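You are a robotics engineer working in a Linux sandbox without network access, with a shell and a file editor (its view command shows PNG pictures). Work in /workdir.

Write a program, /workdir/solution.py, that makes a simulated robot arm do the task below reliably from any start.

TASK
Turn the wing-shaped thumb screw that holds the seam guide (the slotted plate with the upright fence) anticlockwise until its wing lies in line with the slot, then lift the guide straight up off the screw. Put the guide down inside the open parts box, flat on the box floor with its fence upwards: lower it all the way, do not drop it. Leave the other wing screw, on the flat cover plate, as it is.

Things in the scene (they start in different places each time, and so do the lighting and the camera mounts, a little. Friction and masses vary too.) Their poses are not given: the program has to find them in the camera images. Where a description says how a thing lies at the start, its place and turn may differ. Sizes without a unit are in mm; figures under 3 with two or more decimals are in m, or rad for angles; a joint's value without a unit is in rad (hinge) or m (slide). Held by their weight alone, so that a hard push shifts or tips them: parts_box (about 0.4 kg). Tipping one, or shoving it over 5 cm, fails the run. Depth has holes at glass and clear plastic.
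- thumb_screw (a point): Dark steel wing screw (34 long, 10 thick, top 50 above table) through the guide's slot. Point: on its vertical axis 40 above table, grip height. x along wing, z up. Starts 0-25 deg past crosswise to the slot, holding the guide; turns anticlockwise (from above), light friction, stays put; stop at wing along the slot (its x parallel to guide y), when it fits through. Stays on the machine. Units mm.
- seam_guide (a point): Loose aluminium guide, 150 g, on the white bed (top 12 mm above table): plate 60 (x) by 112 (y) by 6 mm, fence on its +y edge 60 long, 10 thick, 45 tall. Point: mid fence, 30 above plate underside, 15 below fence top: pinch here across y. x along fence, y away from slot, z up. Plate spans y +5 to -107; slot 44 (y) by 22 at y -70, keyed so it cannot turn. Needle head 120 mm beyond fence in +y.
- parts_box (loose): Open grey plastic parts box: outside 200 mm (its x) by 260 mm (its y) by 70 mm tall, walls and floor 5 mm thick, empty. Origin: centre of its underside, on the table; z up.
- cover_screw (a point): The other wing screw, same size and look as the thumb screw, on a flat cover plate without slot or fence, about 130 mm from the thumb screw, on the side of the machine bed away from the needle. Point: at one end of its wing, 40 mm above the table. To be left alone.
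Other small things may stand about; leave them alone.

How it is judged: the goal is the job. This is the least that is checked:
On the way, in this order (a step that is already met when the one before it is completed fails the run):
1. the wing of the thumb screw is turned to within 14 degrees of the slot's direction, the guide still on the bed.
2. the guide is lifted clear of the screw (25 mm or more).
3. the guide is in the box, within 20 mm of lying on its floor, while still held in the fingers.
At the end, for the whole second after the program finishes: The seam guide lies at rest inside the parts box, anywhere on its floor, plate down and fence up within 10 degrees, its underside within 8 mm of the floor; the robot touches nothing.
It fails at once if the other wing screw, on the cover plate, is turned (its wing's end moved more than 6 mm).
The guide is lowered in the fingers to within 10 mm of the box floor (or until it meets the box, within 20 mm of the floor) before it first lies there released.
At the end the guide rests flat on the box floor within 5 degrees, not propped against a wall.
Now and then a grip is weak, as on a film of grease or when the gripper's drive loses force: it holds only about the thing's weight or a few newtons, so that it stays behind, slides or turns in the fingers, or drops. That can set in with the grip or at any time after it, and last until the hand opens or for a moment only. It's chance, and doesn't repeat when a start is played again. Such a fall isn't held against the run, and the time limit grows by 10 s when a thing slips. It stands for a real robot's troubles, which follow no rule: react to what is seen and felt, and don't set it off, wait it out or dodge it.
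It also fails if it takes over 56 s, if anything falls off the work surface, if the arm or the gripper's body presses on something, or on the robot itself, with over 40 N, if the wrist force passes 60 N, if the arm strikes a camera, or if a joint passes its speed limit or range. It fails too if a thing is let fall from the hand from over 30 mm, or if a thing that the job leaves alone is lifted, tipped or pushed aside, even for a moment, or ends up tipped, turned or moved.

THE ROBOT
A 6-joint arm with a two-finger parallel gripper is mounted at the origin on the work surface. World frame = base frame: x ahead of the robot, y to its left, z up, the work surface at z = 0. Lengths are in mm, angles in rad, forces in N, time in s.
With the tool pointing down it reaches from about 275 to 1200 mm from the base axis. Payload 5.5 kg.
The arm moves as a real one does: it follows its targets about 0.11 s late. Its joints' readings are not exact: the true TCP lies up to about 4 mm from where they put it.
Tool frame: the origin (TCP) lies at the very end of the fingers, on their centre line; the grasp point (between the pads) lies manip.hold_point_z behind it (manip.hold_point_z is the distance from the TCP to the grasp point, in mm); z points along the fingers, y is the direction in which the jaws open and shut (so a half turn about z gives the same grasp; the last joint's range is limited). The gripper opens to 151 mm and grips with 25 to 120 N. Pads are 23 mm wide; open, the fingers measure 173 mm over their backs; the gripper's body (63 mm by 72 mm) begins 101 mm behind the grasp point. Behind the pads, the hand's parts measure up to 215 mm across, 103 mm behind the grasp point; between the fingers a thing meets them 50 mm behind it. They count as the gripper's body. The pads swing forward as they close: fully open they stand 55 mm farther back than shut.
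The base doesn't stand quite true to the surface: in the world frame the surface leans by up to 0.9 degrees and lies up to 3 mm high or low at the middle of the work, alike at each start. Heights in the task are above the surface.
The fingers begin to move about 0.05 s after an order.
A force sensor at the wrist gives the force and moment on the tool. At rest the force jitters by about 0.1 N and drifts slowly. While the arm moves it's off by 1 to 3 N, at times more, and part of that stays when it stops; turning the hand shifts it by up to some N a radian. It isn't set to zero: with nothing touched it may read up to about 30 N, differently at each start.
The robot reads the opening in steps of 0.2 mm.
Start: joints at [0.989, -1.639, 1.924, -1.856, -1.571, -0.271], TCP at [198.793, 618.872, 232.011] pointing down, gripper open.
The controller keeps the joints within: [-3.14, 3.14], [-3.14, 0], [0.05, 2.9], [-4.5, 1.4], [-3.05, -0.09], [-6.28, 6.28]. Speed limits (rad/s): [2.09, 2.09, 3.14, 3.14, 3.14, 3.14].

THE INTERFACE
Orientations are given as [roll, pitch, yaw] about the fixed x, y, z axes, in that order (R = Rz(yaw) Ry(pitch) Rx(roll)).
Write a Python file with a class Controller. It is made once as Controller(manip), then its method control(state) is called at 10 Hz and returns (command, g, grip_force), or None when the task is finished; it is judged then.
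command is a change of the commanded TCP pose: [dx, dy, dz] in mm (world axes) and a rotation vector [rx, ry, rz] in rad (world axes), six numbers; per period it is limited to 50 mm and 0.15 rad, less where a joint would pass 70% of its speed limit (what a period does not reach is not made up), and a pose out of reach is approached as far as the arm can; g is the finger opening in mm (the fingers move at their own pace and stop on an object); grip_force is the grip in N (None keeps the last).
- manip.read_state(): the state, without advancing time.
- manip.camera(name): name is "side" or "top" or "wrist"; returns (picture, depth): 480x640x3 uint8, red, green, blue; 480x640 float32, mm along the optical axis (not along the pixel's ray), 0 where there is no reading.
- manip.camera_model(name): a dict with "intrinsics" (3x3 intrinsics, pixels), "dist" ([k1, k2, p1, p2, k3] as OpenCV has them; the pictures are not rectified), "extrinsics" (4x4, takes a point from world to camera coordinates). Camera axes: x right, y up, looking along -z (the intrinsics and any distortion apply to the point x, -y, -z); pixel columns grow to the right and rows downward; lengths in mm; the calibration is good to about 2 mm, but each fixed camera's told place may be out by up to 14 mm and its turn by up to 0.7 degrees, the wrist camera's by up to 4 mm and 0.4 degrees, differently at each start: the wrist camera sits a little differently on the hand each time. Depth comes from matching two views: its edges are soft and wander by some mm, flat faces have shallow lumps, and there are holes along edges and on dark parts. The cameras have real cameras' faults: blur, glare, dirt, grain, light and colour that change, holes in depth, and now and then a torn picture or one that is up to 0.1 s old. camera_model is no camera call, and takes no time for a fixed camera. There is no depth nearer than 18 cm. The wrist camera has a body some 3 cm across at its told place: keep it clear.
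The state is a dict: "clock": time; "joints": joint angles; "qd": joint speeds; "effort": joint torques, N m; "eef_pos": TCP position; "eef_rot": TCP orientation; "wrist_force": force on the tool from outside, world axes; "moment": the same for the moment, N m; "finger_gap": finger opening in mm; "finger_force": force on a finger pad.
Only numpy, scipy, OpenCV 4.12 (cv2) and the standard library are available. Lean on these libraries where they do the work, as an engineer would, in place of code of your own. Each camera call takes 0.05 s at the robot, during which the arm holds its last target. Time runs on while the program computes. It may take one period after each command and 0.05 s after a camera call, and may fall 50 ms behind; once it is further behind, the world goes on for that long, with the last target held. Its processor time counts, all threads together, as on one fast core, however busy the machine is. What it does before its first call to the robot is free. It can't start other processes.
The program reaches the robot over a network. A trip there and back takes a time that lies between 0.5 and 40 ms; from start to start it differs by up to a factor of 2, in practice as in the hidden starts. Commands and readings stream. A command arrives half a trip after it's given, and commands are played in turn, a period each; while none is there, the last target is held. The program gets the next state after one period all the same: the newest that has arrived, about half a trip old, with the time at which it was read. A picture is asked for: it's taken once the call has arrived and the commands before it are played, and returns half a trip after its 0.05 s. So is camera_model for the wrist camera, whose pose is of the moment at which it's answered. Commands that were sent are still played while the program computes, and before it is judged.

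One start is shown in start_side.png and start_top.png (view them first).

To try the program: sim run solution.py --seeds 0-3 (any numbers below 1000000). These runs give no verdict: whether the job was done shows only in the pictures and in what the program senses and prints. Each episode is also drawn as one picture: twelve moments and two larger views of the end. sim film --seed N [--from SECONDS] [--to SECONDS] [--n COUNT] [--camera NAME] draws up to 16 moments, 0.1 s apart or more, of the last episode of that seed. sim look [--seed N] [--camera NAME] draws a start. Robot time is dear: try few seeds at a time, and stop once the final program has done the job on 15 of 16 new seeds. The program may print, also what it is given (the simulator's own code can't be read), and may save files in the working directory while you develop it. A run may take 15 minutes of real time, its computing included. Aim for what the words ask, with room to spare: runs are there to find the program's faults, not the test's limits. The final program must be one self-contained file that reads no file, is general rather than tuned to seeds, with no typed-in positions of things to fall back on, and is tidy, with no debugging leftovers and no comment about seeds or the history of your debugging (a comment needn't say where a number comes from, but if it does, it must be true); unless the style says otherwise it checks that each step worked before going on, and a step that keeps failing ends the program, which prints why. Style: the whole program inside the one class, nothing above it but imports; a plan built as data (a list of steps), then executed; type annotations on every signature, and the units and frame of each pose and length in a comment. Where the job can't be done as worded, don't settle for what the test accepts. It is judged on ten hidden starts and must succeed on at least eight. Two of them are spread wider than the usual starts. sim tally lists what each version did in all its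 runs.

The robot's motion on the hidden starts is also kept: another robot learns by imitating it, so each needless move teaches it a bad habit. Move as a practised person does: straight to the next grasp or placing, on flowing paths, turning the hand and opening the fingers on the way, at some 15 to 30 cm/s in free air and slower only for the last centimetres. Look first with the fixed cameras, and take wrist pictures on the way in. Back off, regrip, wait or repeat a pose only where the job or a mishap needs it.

View /workdir/start_side.png

View /workdir/start_top.png

```bash
cd /workdir; ls -la; sim --help; sim run --help; sim film --help; sim look --help; nproc
```

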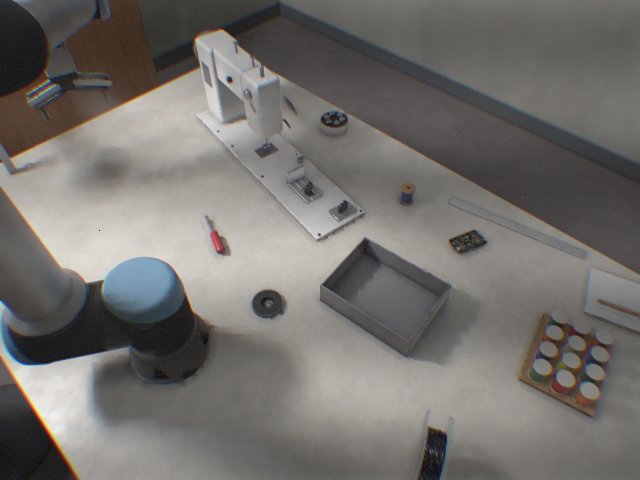

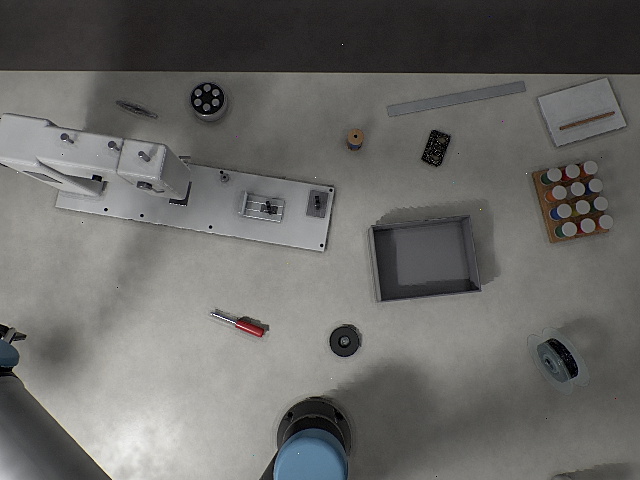

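```text
total 848
drwxr-xr-x  3 agent agent   4096 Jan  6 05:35 .
drwxr-xr-x 23 root  root    4096 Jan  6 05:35 ..
drwxr-xr-x  2 agent agent   4096 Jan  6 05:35 pics
-rw-r--r--  1 agent agent 431282 Jan  1  1970 start_side.png
-rw-r--r--  1 agent agent 421543 Jan  1  1970 start_top.png
usage: sim [-h] {run,look,film,tally} ...

positional arguments:
  {run,look,film,tally}

options:
  -h, --help            show this help message and exit
usage: sim run [-h] [--seeds SEEDS] [--film] program

positional arguments:
  program

options:
  -h, --help     show this help message and exit
  --seeds SEEDS
  --film
usage: sim film [-h] [--seed SEED] [--from START] [--to STOP] [--n N]
                [--camera CAMERA]

options:
  -h, --help       show this help message and exit
  --seed SEED
  --from START
  --to STOP
  --n N
  --camera CAMERA
usage: sim look [-h] [--seed SEED] [--camera CAMERA]

options:
  -h, --help       show this help message and exit
  --seed SEED
  --camera CAMERA
4
```

```bash
cd /workdir; mkdir -p data; cat > cap.py <<'E'
import numpy as np, pickle, time, os
class Controller:
    def __init__(s, manip):
        s.m=manip
    def control(s, st):
        d={'st':st,'hold':s.m.hold_point_z}
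        for c in ['top','side','wrist']:
            d[c]=s.m.camera(c); d[c+'_m']=s.m.camera_model(c)
        d['top2']=s.m.camera('top')
        n='data/cap_%d.pkl'%time.time_ns()
        pickle.dump(d,open(n,'wb'))
        print(n, st, d['hold'], [a for a in dir(s.m) if a[0]!='_'])
        for c in ['top','side','wrist']: print(c,d[c+'_m'])
        return None
E
time sim run cap.py --seeds 0; ls data pics; python3 -c "import cv2,scipy,matplotlib"
```

```text
seed 0: ran (1.64 s)
  peaks (forces smoothed over 0.04 s; joint_speed as a share of its limit): {'wrist_N': 0.04, 'joint_speed': 0.0}
  printed:
    data/cap_1799213734252117922.pkl {'clock': 0.0, 'joints': array([ 0.98897666, -1.63871279,  1.92424462, -1.85629112, -1.57079907,
           -0.27106065]), 'qd': array([ 0.00091304, -0.00059419, -0.00249422, -0.00045615, -0.00146505,
           -0.00023036]), 'effort': array([ 1.63670379e-01, -4.13859816e+01, -4.69993802e+01, -4.52532228e+00,
           -2.02088676e-02,  1.26082447e-02]), 'eef_pos': array([198.79145337, 618.84275937, 231.98801716]), 'eef_rot': array([-3.14158538e+00,  3.64143284e-05,  1.26003730e+00]), 'wrist_force': array([ 2.32165672,  4.32677779, -7.23871232]), 'moment': array([ 0.10795137, -0.13813583, -0.04729983]), 'finger_force': 0.0, 'finger_gap': 150.809} 18.0 ['Unreachable', 'camera', 'camera_model', 'hold_point_z', 'read_state']
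    top {'intrinsics': array([[459.13333333,   0.        , 319.5       ],
           [  0.        , 459.13333333, 239.5       ],
           [  0.        ,   0.        ,   1.        ]]), 'dist': array([-0.,  0.,  0.,  0.,  0.]), 'extrinsics': array([[-1.29963600e-02, -9.99828003e-01, -1.32309657e-02,
            -9.06806866e+00],
           [ 9.88015617e-01, -1.48759104e-02,  1.53635436e-01,
            -5.21350104e+02],
           [-1.53805834e-01, -1.10756993e-02,  9.88039015e-01,
            -1.14243585e+03],
           [ 0.00000000e+00,  0.00000000e+00,  0.00000000e+00,
             1.00000000e+00]])}
    side {'intrinsics': array([[489.59,   0.  , 316.41],
           [  0.  , 489.59, 217.19],
           [  0.  ,   0.  ,   1.  ]]), 'dist': array([0., 0., 0., 0., 0.]), 'extrinsics': array([[ 7.06991633e-01, -7.07147336e-01, -1.02701968e-02,
            -3.68632223e+02],
           [ 5.18222941e-01,  5.08117595e-01,  6.87940036e-01,
            -2.90360149e+02],
           [-4.81256496e-01, -4.91690101e-01,  7.25694860e-01,
            -1.17647852e+03],
           [ 0.00000000e+00,  0.00000000e+00,  0.00000000e+00,
             1.00000000e+00]])}
    wrist {'intrinsics': array([[432.4,   0. , 320.5],
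           [  0. , 432.2, 239.9],
           [  0. ,   0. ,   1. ]]), 'dist': array([-0.028 ,  0.0185,  0.    ,  0.    ,  0.    ]), 'extrinsics': array([[ 9.52228043e-01, -3.05386652e-01, -8.64152795e-04,
            -1.47566378e+01],
           [ 2.90187601e-01,  9.05710162e-01, -3.08998799e-01,
            -5.57115348e+02],
           [ 9.51467805e-02,  2.93986555e-01,  9.51062036e-01,
            -6.60170930e+02],
           [ 0.00000000e+00,  0.00000000e+00,  0.00000000e+00,
             1.00000000e+00]])}
1 run
data:
cap_1799213734252117922.pkl

pics:

real	0m3.586s
user	0m0.027s
sys	0m0.000s
Traceback (most recent call last):
  File "<string>", line 1, in <module>
    import cv2,scipy,matplotlib
ModuleNotFoundError: No module named 'matplotlib'
```

```bash
cd /workdir; sim run cap.py --seeds 1-9 | grep -E "^seed|eef_pos" | cut -c1-50; i=0; for f in $(ls data/cap_*); do mv $f data/s$i.pkl; i=$((i+1)); done
cat > v.py <<'E'
import pickle,cv2,numpy as np
from scipy.spatial.transform import Rotation as Ro
D=[pickle.load(open(f'data/s{i}.pkl','rb')) for i in range(10)]
for c in ['top','side']:
    im=np.vstack([np.hstack([D[r*3+k][c][0] for k in range(3)]) for r in range(3)])
    cv2.imwrite(f'pics/{c}.png',im[...,::-1])
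for d in D:
    T=np.eye(4);T[:3,:3]=Ro.from_euler('xyz',d['st']['eef_rot']).as_matrix();T[:3,3]=d['st']['eef_pos']
    print(np.round(np.linalg.inv(T)@np.linalg.inv(d['wrist_m']['extrinsics']),3)[:3].tolist(), np.linalg.inv(d['top_m']['extrinsics'])[:3,3],np.linalg.inv(d['side_m']['extrinsics'])[:3,3],d['top_m']['dist'],d['st']['eef_pos'])
cv2.imwrite('pics/w.png',D[0]['wrist'][0][...,::-1])
E
python3 v.py; ls pics
```

View /workdir/pics/top.png

View /workdir/pics/side.png

View /workdir/pics/w.png

```text
seed 1: ran (1.59 s)
            1.46994940e-02,  2.93899703e-02]), 'ee
seed 2: ran (1.67 s)
           -1.73424228e-02, -2.27833472e-02]), 'ee
seed 3: ran (1.66 s)
           -2.43534708e-03, -4.55807245e-03]), 'ee
seed 4: ran (1.67 s)
           -4.55939331e-02, -1.73147233e-02]), 'ee
seed 5: ran (1.62 s)
           -5.40725801e-02,  1.46793497e-02]), 'ee
seed 6: ran (1.64 s)
            1.28905616e-02,  1.40980168e-02]), 'ee
seed 7: ran (1.6 s)
           -4.15480911e-02, -4.39599879e-02]), 'ee
seed 8: ran (1.59 s)
           -4.95065079e-02, -1.11315194e-02]), 'ee
seed 9: ran (1.62 s)
           -4.83822034e-02,  4.13904188e-02]), 'ee
[[0.0, 0.951, 0.309, 83.854], [1.0, -0.001, 0.001, 14.806], [0.001, 0.309, -0.951, -223.718]] [ 339.27089509  -29.47534236 1208.74906053] [-155.09674344 -691.60303703 1049.72886238] [-0.  0.  0.  0.  0.] [198.79145337 618.84275937 231.98801716]
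[[0.0, 0.951, 0.309, 83.828], [1.0, -0.001, 0.001, 14.831], [0.001, 0.309, -0.951, -223.697]] [ 342.38576926  -19.45870011 1237.07597301] [-175.73328427 -660.1469039  1054.63016441] [-0.  0.  0.  0.  0.] [198.76911988 618.886702   232.00813771]
[[0.0, 0.951, 0.309, 83.839], [1.0, -0.001, 0.001, 14.839], [0.001, 0.309, -0.951, -223.725]] [ 330.28610259   -3.17122171 1238.07565056] [-156.856197   -669.80103539 1088.595123  ] [-0.  0.  0.  0.  0.] [198.76586801 618.86293412 231.98568729]
[[0.0, 0.951, 0.309, 83.84], [1.0, -0.001, 0.001, 14.829], [0.001, 0.309, -0.951, -223.722]] [ 314.55374089  -30.35637582 1223.31473768] [-140.07123258 -708.43383908 1079.65046408] [-0.  0.  0.  0.  0.] [198.77124774 618.86199633 231.98854772]
[[0.0, 0.951, 0.309, 83.829], [1.0, -0.001, 0.001, 14.817], [0.001, 0.309, -0.951, -223.704]] [ 311.85690993  -16.09496959 1223.62436282] [-155.32124872 -678.32759186 1065.3003183 ] [-0.  0.  0.  0.  0.] [198.79034322 618.87913477 232.00151154]
[[0.0, 0.951, 0.309, 83.822], [1.0, -0.001, 0.001, 14.808], [0.001, 0.309, -0.951, -223.699]] [ 306.65496648  -29.54914966 1209.51276869] [-175.51937646 -691.76890256 1075.02689052] [-0.  0.  0.  0.  0.] [198.8092835  618.88906086 232.00677129]
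[[0.001, 0.951, 0.309, 83.843], [1.0, -0.001, 0.001, 14.788], [0.001, 0.309, -0.951, -223.684]] [ 349.59509658  -30.83439222 1221.49506794] [-158.24578969 -683.81460669 1069.40186735] [-0.  0.  0.  0.  0.] [198.81911496 618.85849504 232.02002554]
[[0.0, 0.951, 0.309, 83.821], [1.0, -0.001, 0.001, 14.818], [0.001, 0.309, -0.951, -223.666]] [ 347.78443082  -14.09640864 1226.2689888 ] [-142.76521034 -695.0113486  1093.90941203] [-0.  0.  0.  0.  0.] [198.78609467 618.89327634 232.03983915]
[[0.0, 0.951, 0.309, 83.831], [1.0, -0.001, 0.001, 14.831], [0.001, 0.309, -0.951, -223.681]] [ 325.97338417   -6.71933284 1213.68658388] [-176.70655066 -682.56392959 1075.10486105] [-0.  0.  0.  0.  0.] [198.78156262 618.88854878 232.02015384]
[[0.0, 0.951, 0.309, 83.871], [1.0, -0.001, 0.001, 14.847], [0.001, 0.309, -0.951, -223.724]] [ 331.43338895  -15.06060615 1232.2937761 ] [-143.48886601 -672.79381123 1070.02170001] [-0.  0.  0.  0.  0.] [198.74886017 618.82869987 231.98608793]
side.png
top.png
w.png
```

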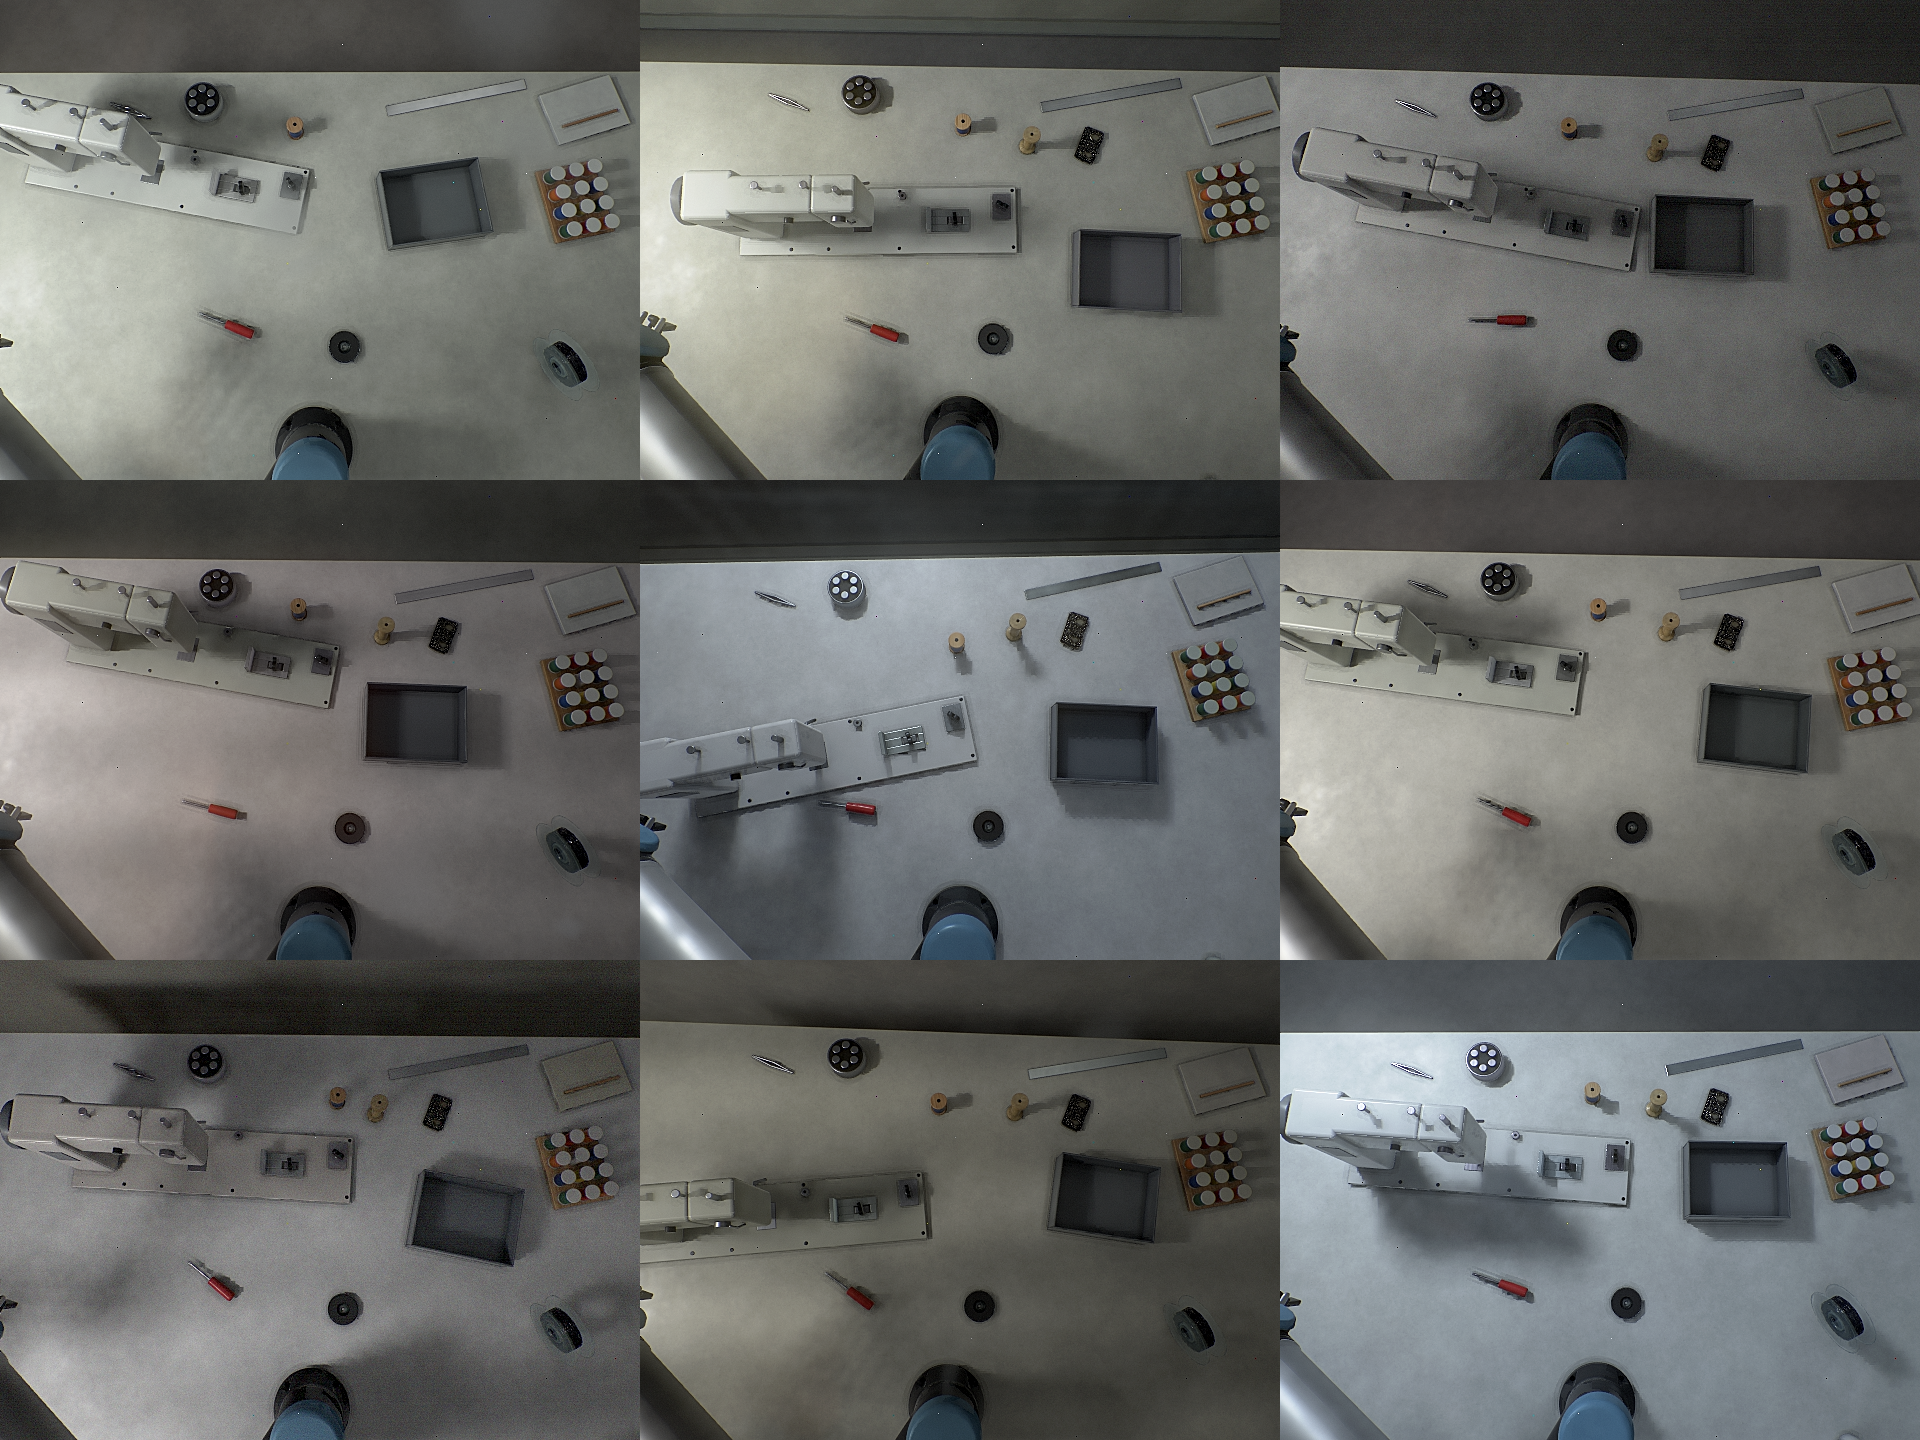

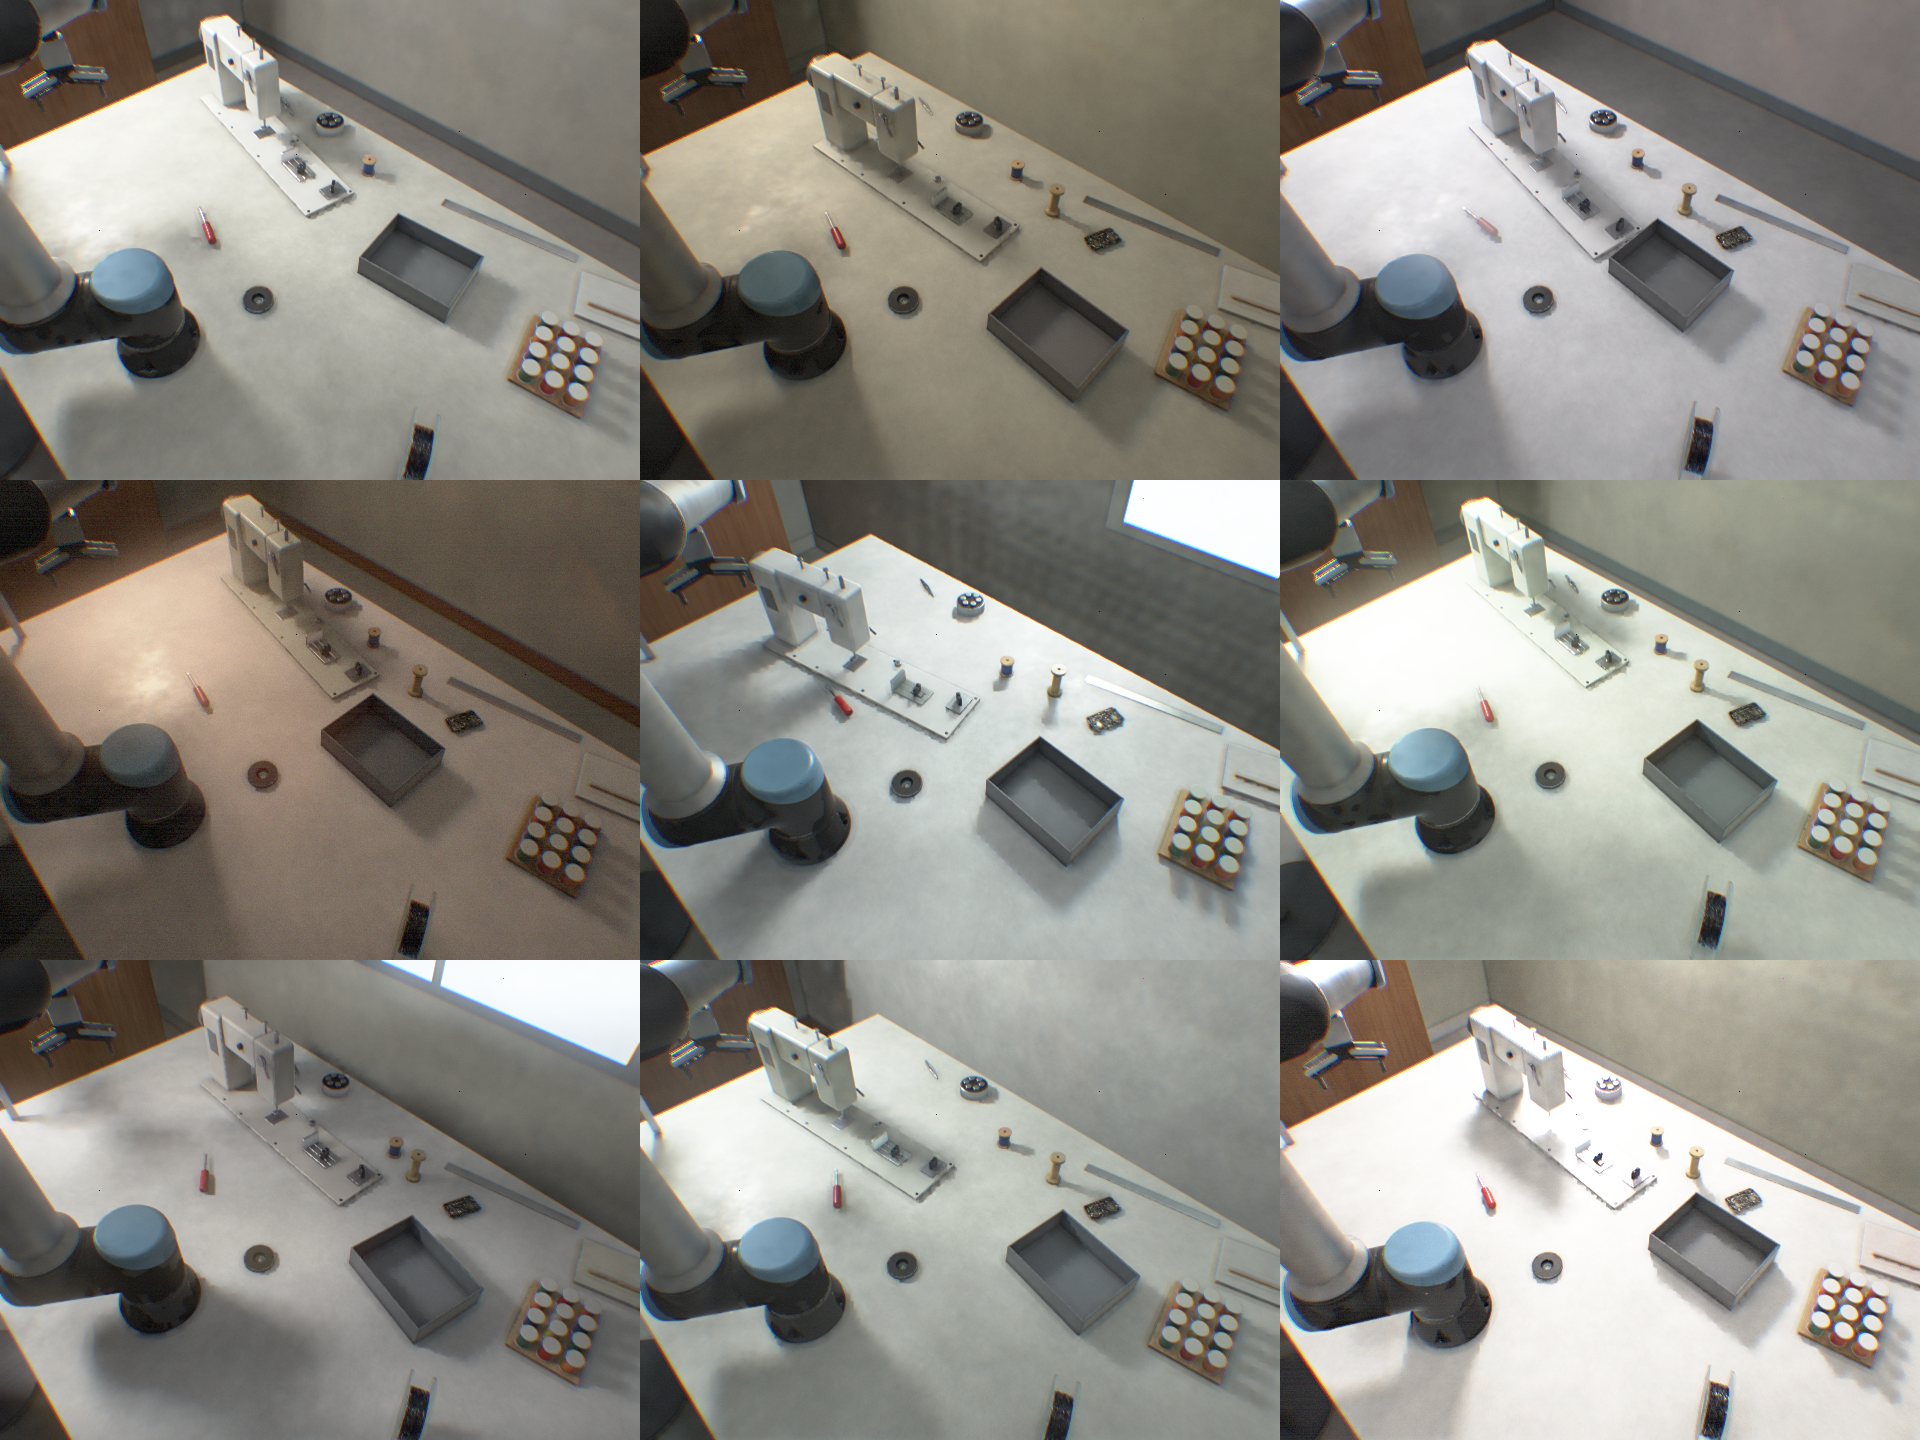

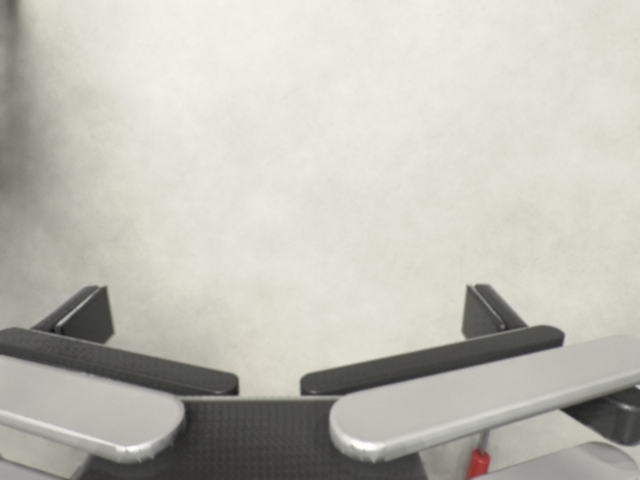

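```bash
cd /workdir; cat > u.py <<'E'
import pickle,cv2,numpy as np
from scipy.spatial.transform import Rotation as Ro
def cloud(dep,m):
    v,u=np.mgrid[:480,:640]
    n=cv2.undistortPoints(np.stack([u,v],-1).reshape(-1,1,2).astype(np.float32),m['intrinsics'],m['dist']).reshape(480,640,2)
    P=np.stack([n[...,0]*dep,-n[...,1]*dep,-dep],-1)
    T=np.linalg.inv(m['extrinsics'])
    return P@T[:3,:3].T+T[:3,3]
def plane(P,ok):
    Q=P[ok&(abs(P[...,2])<40)][::11];c=np.array([0,0,np.median(Q[:,2])])
    A=np.c_[Q[:,:2],np.ones(len(Q))]
    for t in (20,10,6,4,4):
        k=abs(Q[:,2]-A@c)<t;c=np.linalg.lstsq(A[k],Q[k,2],rcond=None)[0]
    return c,np.std((Q[:,2]-A@c)[abs(Q[:,2]-A@c)<9])
def col(h,ok,lo,hi):
    im=cv2.applyColorMap(np.clip((h-lo)/(hi-lo)*255,0,255).astype(np.uint8),cv2.COLORMAP_TURBO);im[~ok]=0;return im
E
cat > v.py <<'E'
from u import *
D=[pickle.load(open(f'data/s{i}.pkl','rb')) for i in range(10)]
rows=[]
for i in (0,4,6):
    d=D[i];r=[]
    for c in('top','side'):
        P=cloud(d[c][1],d[c+'_m']);ok=d[c][1]>0;p,s=plane(P,ok);print(p,s)
        h=P[...,2]-P[...,:2]@p[:2]-p[2]
        r.append(cv2.resize(col(h,ok,-10,80)[0:380,0:540],None,fx=1.7,fy=1.7,interpolation=0))
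    rows.append(np.hstack(r))
cv2.imwrite('pics/a.png',np.vstack(rows))
E
python3 v.py
```

View /workdir/pics/a.png

```text
[-1.26629170e-03  1.60319359e-02  4.34901624e+00] 3.380444289469135
[-0.00757488  0.02000417 -2.35178141] 3.487213331575614
[-0.00204396  0.02480604  0.81201617] 3.431089533865366
[-3.40272340e-03  1.19457202e-02 -1.18340649e+01] 3.6189806344444087
[3.09069175e-03 5.85019317e-03 5.24772437e+00] 3.413197034920011
[ 0.00942247  0.01324446 -3.24870478] 3.506860128697635
```

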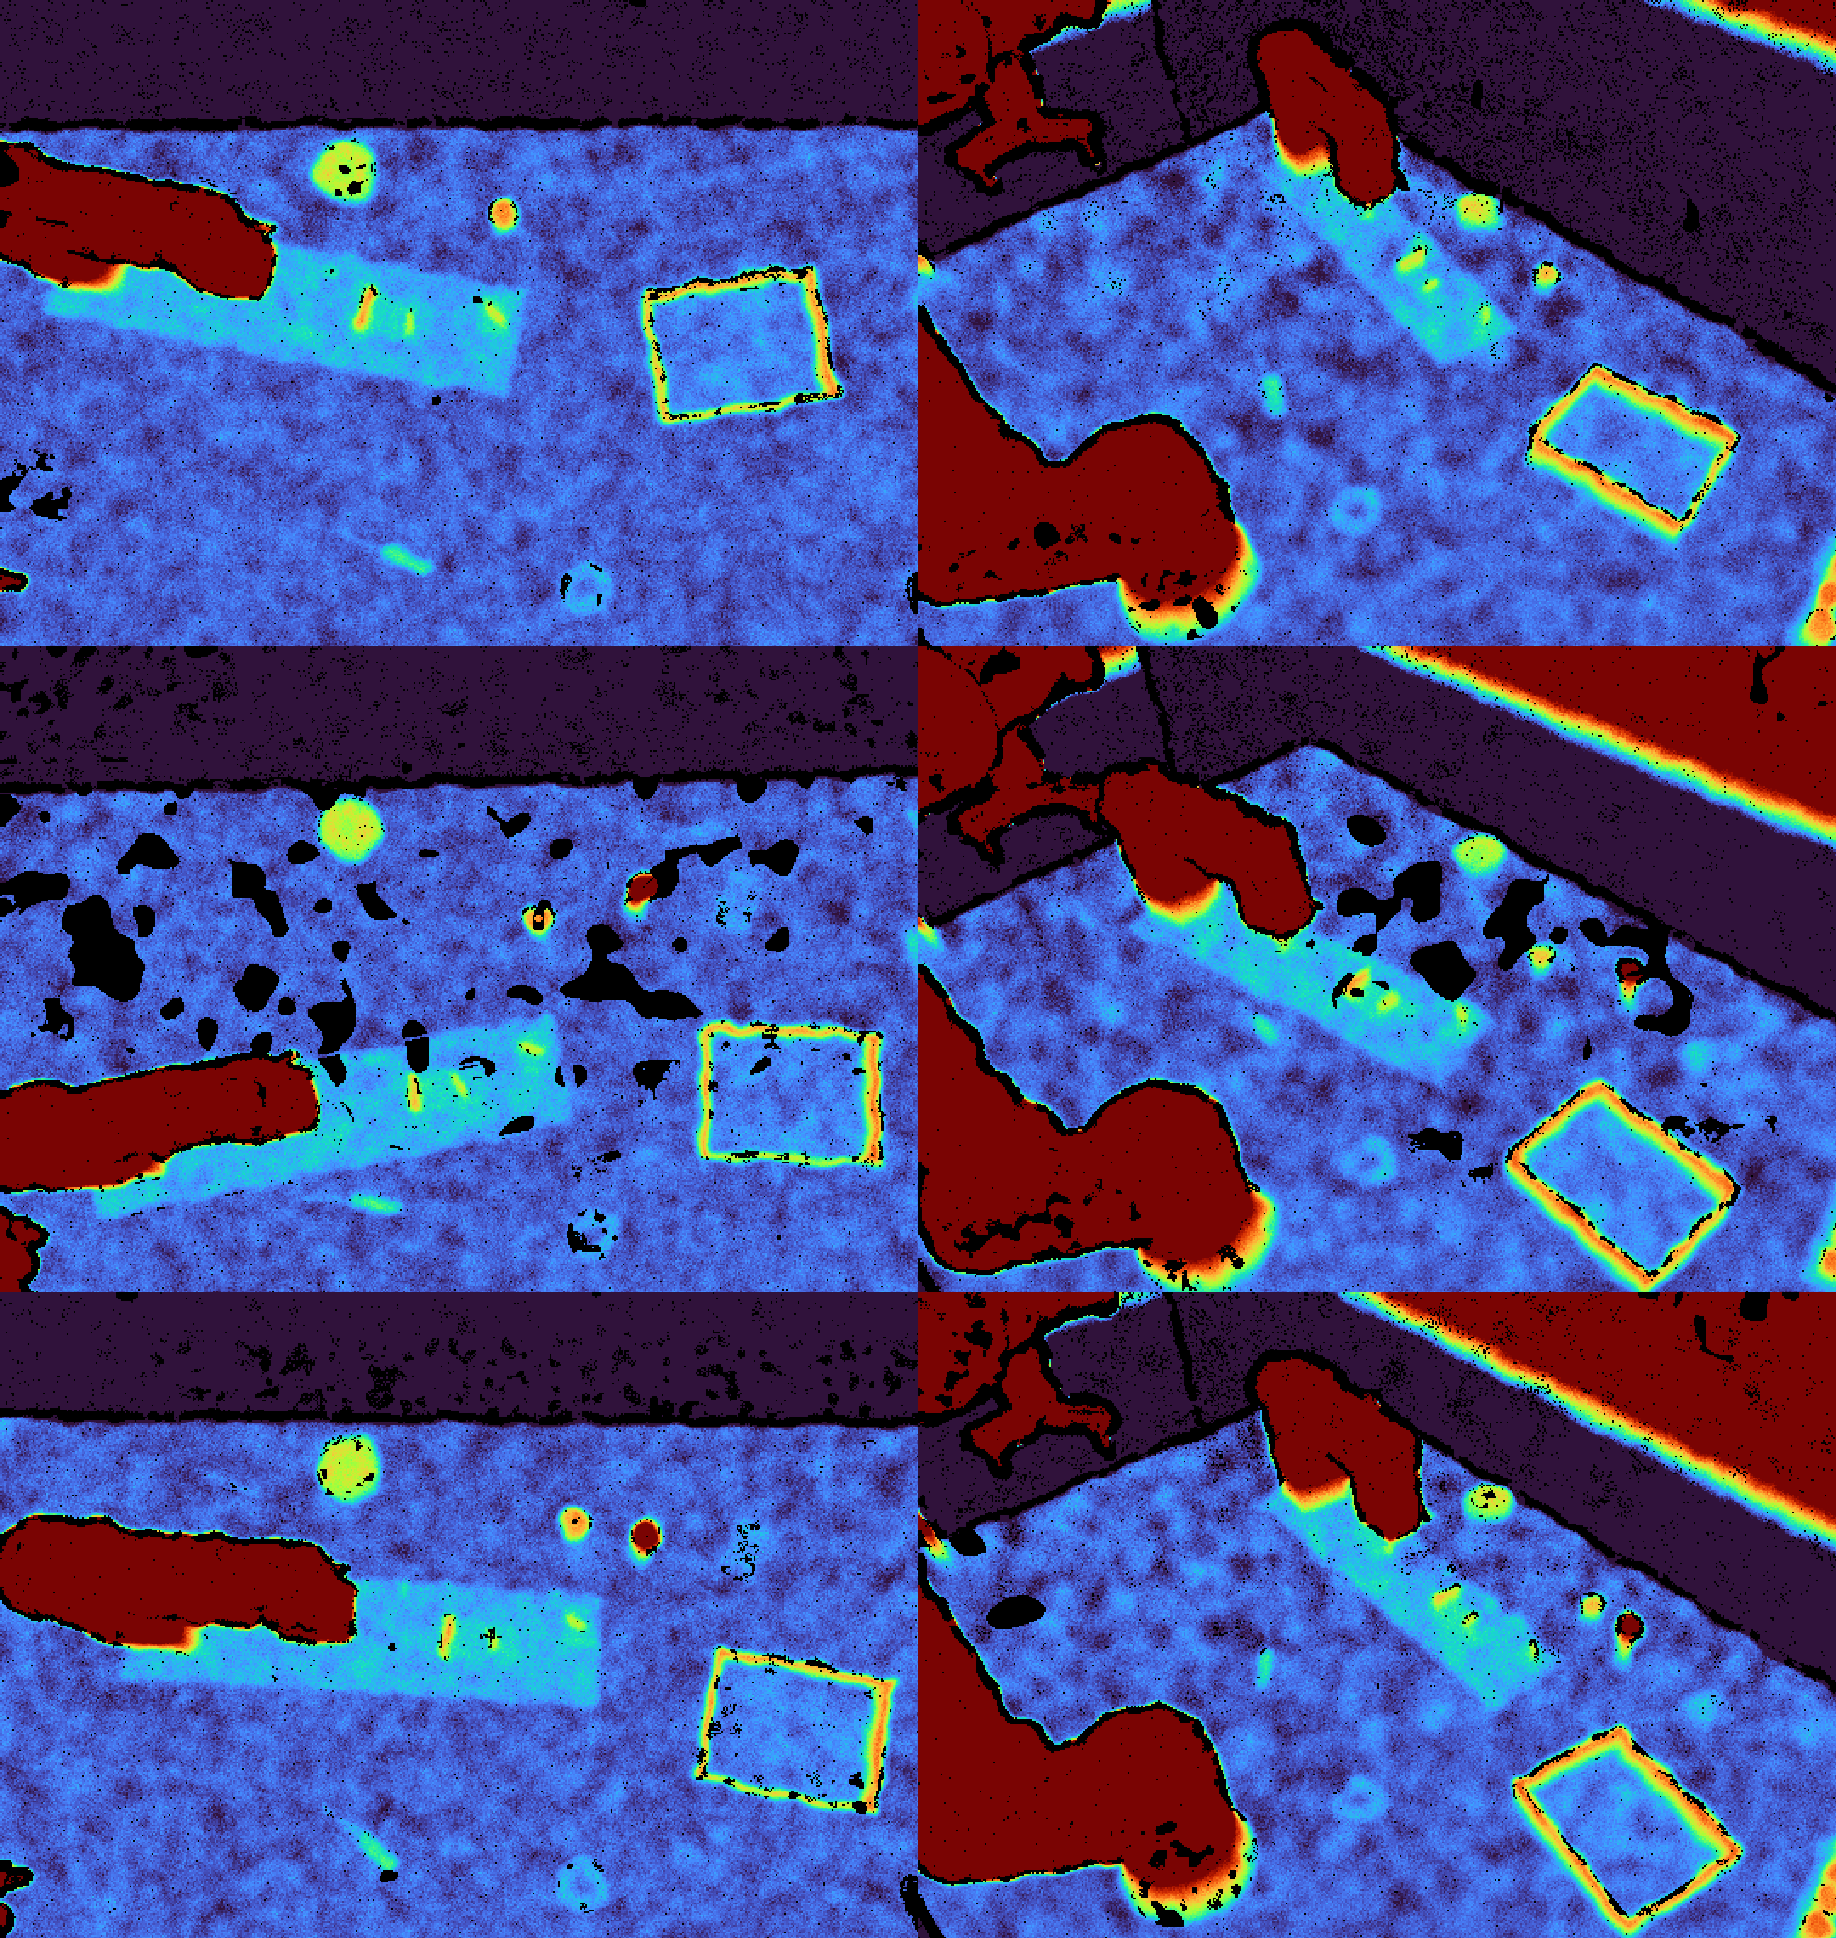

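```bash
cd /workdir; cat > v.py <<'E'
from u import *
D=[pickle.load(open(f'data/s{i}.pkl','rb')) for i in range(10)]
rows=[]
for i in range(10):
    d=D[i];c='top'
    P=cloud(d[c][1],d[c+'_m']);ok=d[c][1]>0;p,s=plane(P,ok)
    h=P[...,2]-P[...,:2]@p[:2]-p[2]
    w=(ok&(h<30)&(h>-20)).astype(float);hs=cv2.GaussianBlur(h*w,(0,0),1.5)/(cv2.GaussianBlur(w,(0,0),1.5)+1e-6)
    m=((hs>6.5)&(w>0)).astype(np.uint8);m=cv2.morphologyEx(cv2.morphologyEx(m,cv2.MORPH_CLOSE,np.ones((3,3))),cv2.MORPH_OPEN,np.ones((9,9)))
    n,l,st,_=cv2.connectedComponentsWithStats(m);k=1+np.argmax(st[1:,4])
    Q=P[(l==k)&(w>0)][:,:2].astype(np.float32);(cx,cy),(a,b),an=cv2.minAreaRect(Q)
    if a>b:a,b,an=b,a,an-90
    R=Ro.from_euler('z',an,degrees=True).as_matrix()[:2,:2];o=np.array([cx,cy])-R[:,1]*b/2
    L=(P[...,:2]-o)@R
    t=ok&(h>100)&(abs(L[...,0])<100)&(L[...,1]>0)&(L[...,1]<900)
    print(i,o.round(),round(a),round(b),round(an,1),'tall',np.percentile(L[t],[.2,99.8],axis=0).T.round().tolist(),np.percentile(h[t],[50,90,99.9]).round())
    # rectified colour at height 18
    yy,xx=np.meshgrid(np.arange(450,-20,-.5),np.arange(110,-110,-.5))
    W=np.stack([xx,yy],-1)@R.T+o;W=np.dstack([W,W@p[:2]+p[2]+18]);E=d['top_m']['extrinsics'];C=W@E[:3,:3].T+E[:3,3];K=d['top_m']['intrinsics']
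    rows.append(cv2.remap(d[c][0],(K[0,0]*C[...,0]/-C[...,2]+K[0,2]).astype('f4'),(K[1,1]*C[...,1]/C[...,2]+K[1,2]).astype('f4'),cv2.INTER_CUBIC)[...,::-1])
cv2.imwrite('pics/a.png',np.vstack([np.hstack(rows[i:i+2]) for i in range(0,8,2)]))
E
python3 v.py
```

View /workdir/pics/a.png

```text
0 [630.  24.] 190 747 -11.3 tall [[-47.0, 74.0], [360.0, 705.0]] [294. 302. 328.]
1 [ 557. -153.] 188 680 1.6 tall [[-48.0, 74.0], [367.0, 769.0]] [297. 302. 327.]
2 [ 540. -116.] 195 761 -9.2 tall [[-55.0, 69.0], [365.0, 761.0]] [298. 303. 330.]
3 [646. -36.] 194 748 -9.0 tall [[-41.0, 79.0], [360.0, 761.0]] [297. 303. 330.]
4 [498. -22.] 182 749 11.7 tall [[-97.0, 73.0], [357.0, 724.0]] [296. 301. 356.]
5 [617.  67.] 188 744 -5.7 tall [[-49.0, 73.0], [354.0, 703.0]] [293. 301. 329.]
6 [ 604. -107.] 183 749 -2.7 tall [[-53.0, 68.0], [365.0, 757.0]] [296. 301. 328.]
7 [507.  62.] 198 745 6.1 tall [[-50.0, 58.0], [361.0, 655.0]] [297. 303. 330.]
8 [591. -98.] 190 746 -5.1 tall [[-50.0, 72.0], [364.0, 758.0]] [297. 303. 330.]
9 [606.  85.] 185 750 6.5 tall [[-44.0, 64.0], [363.0, 698.0]] [295. 302. 328.]
```

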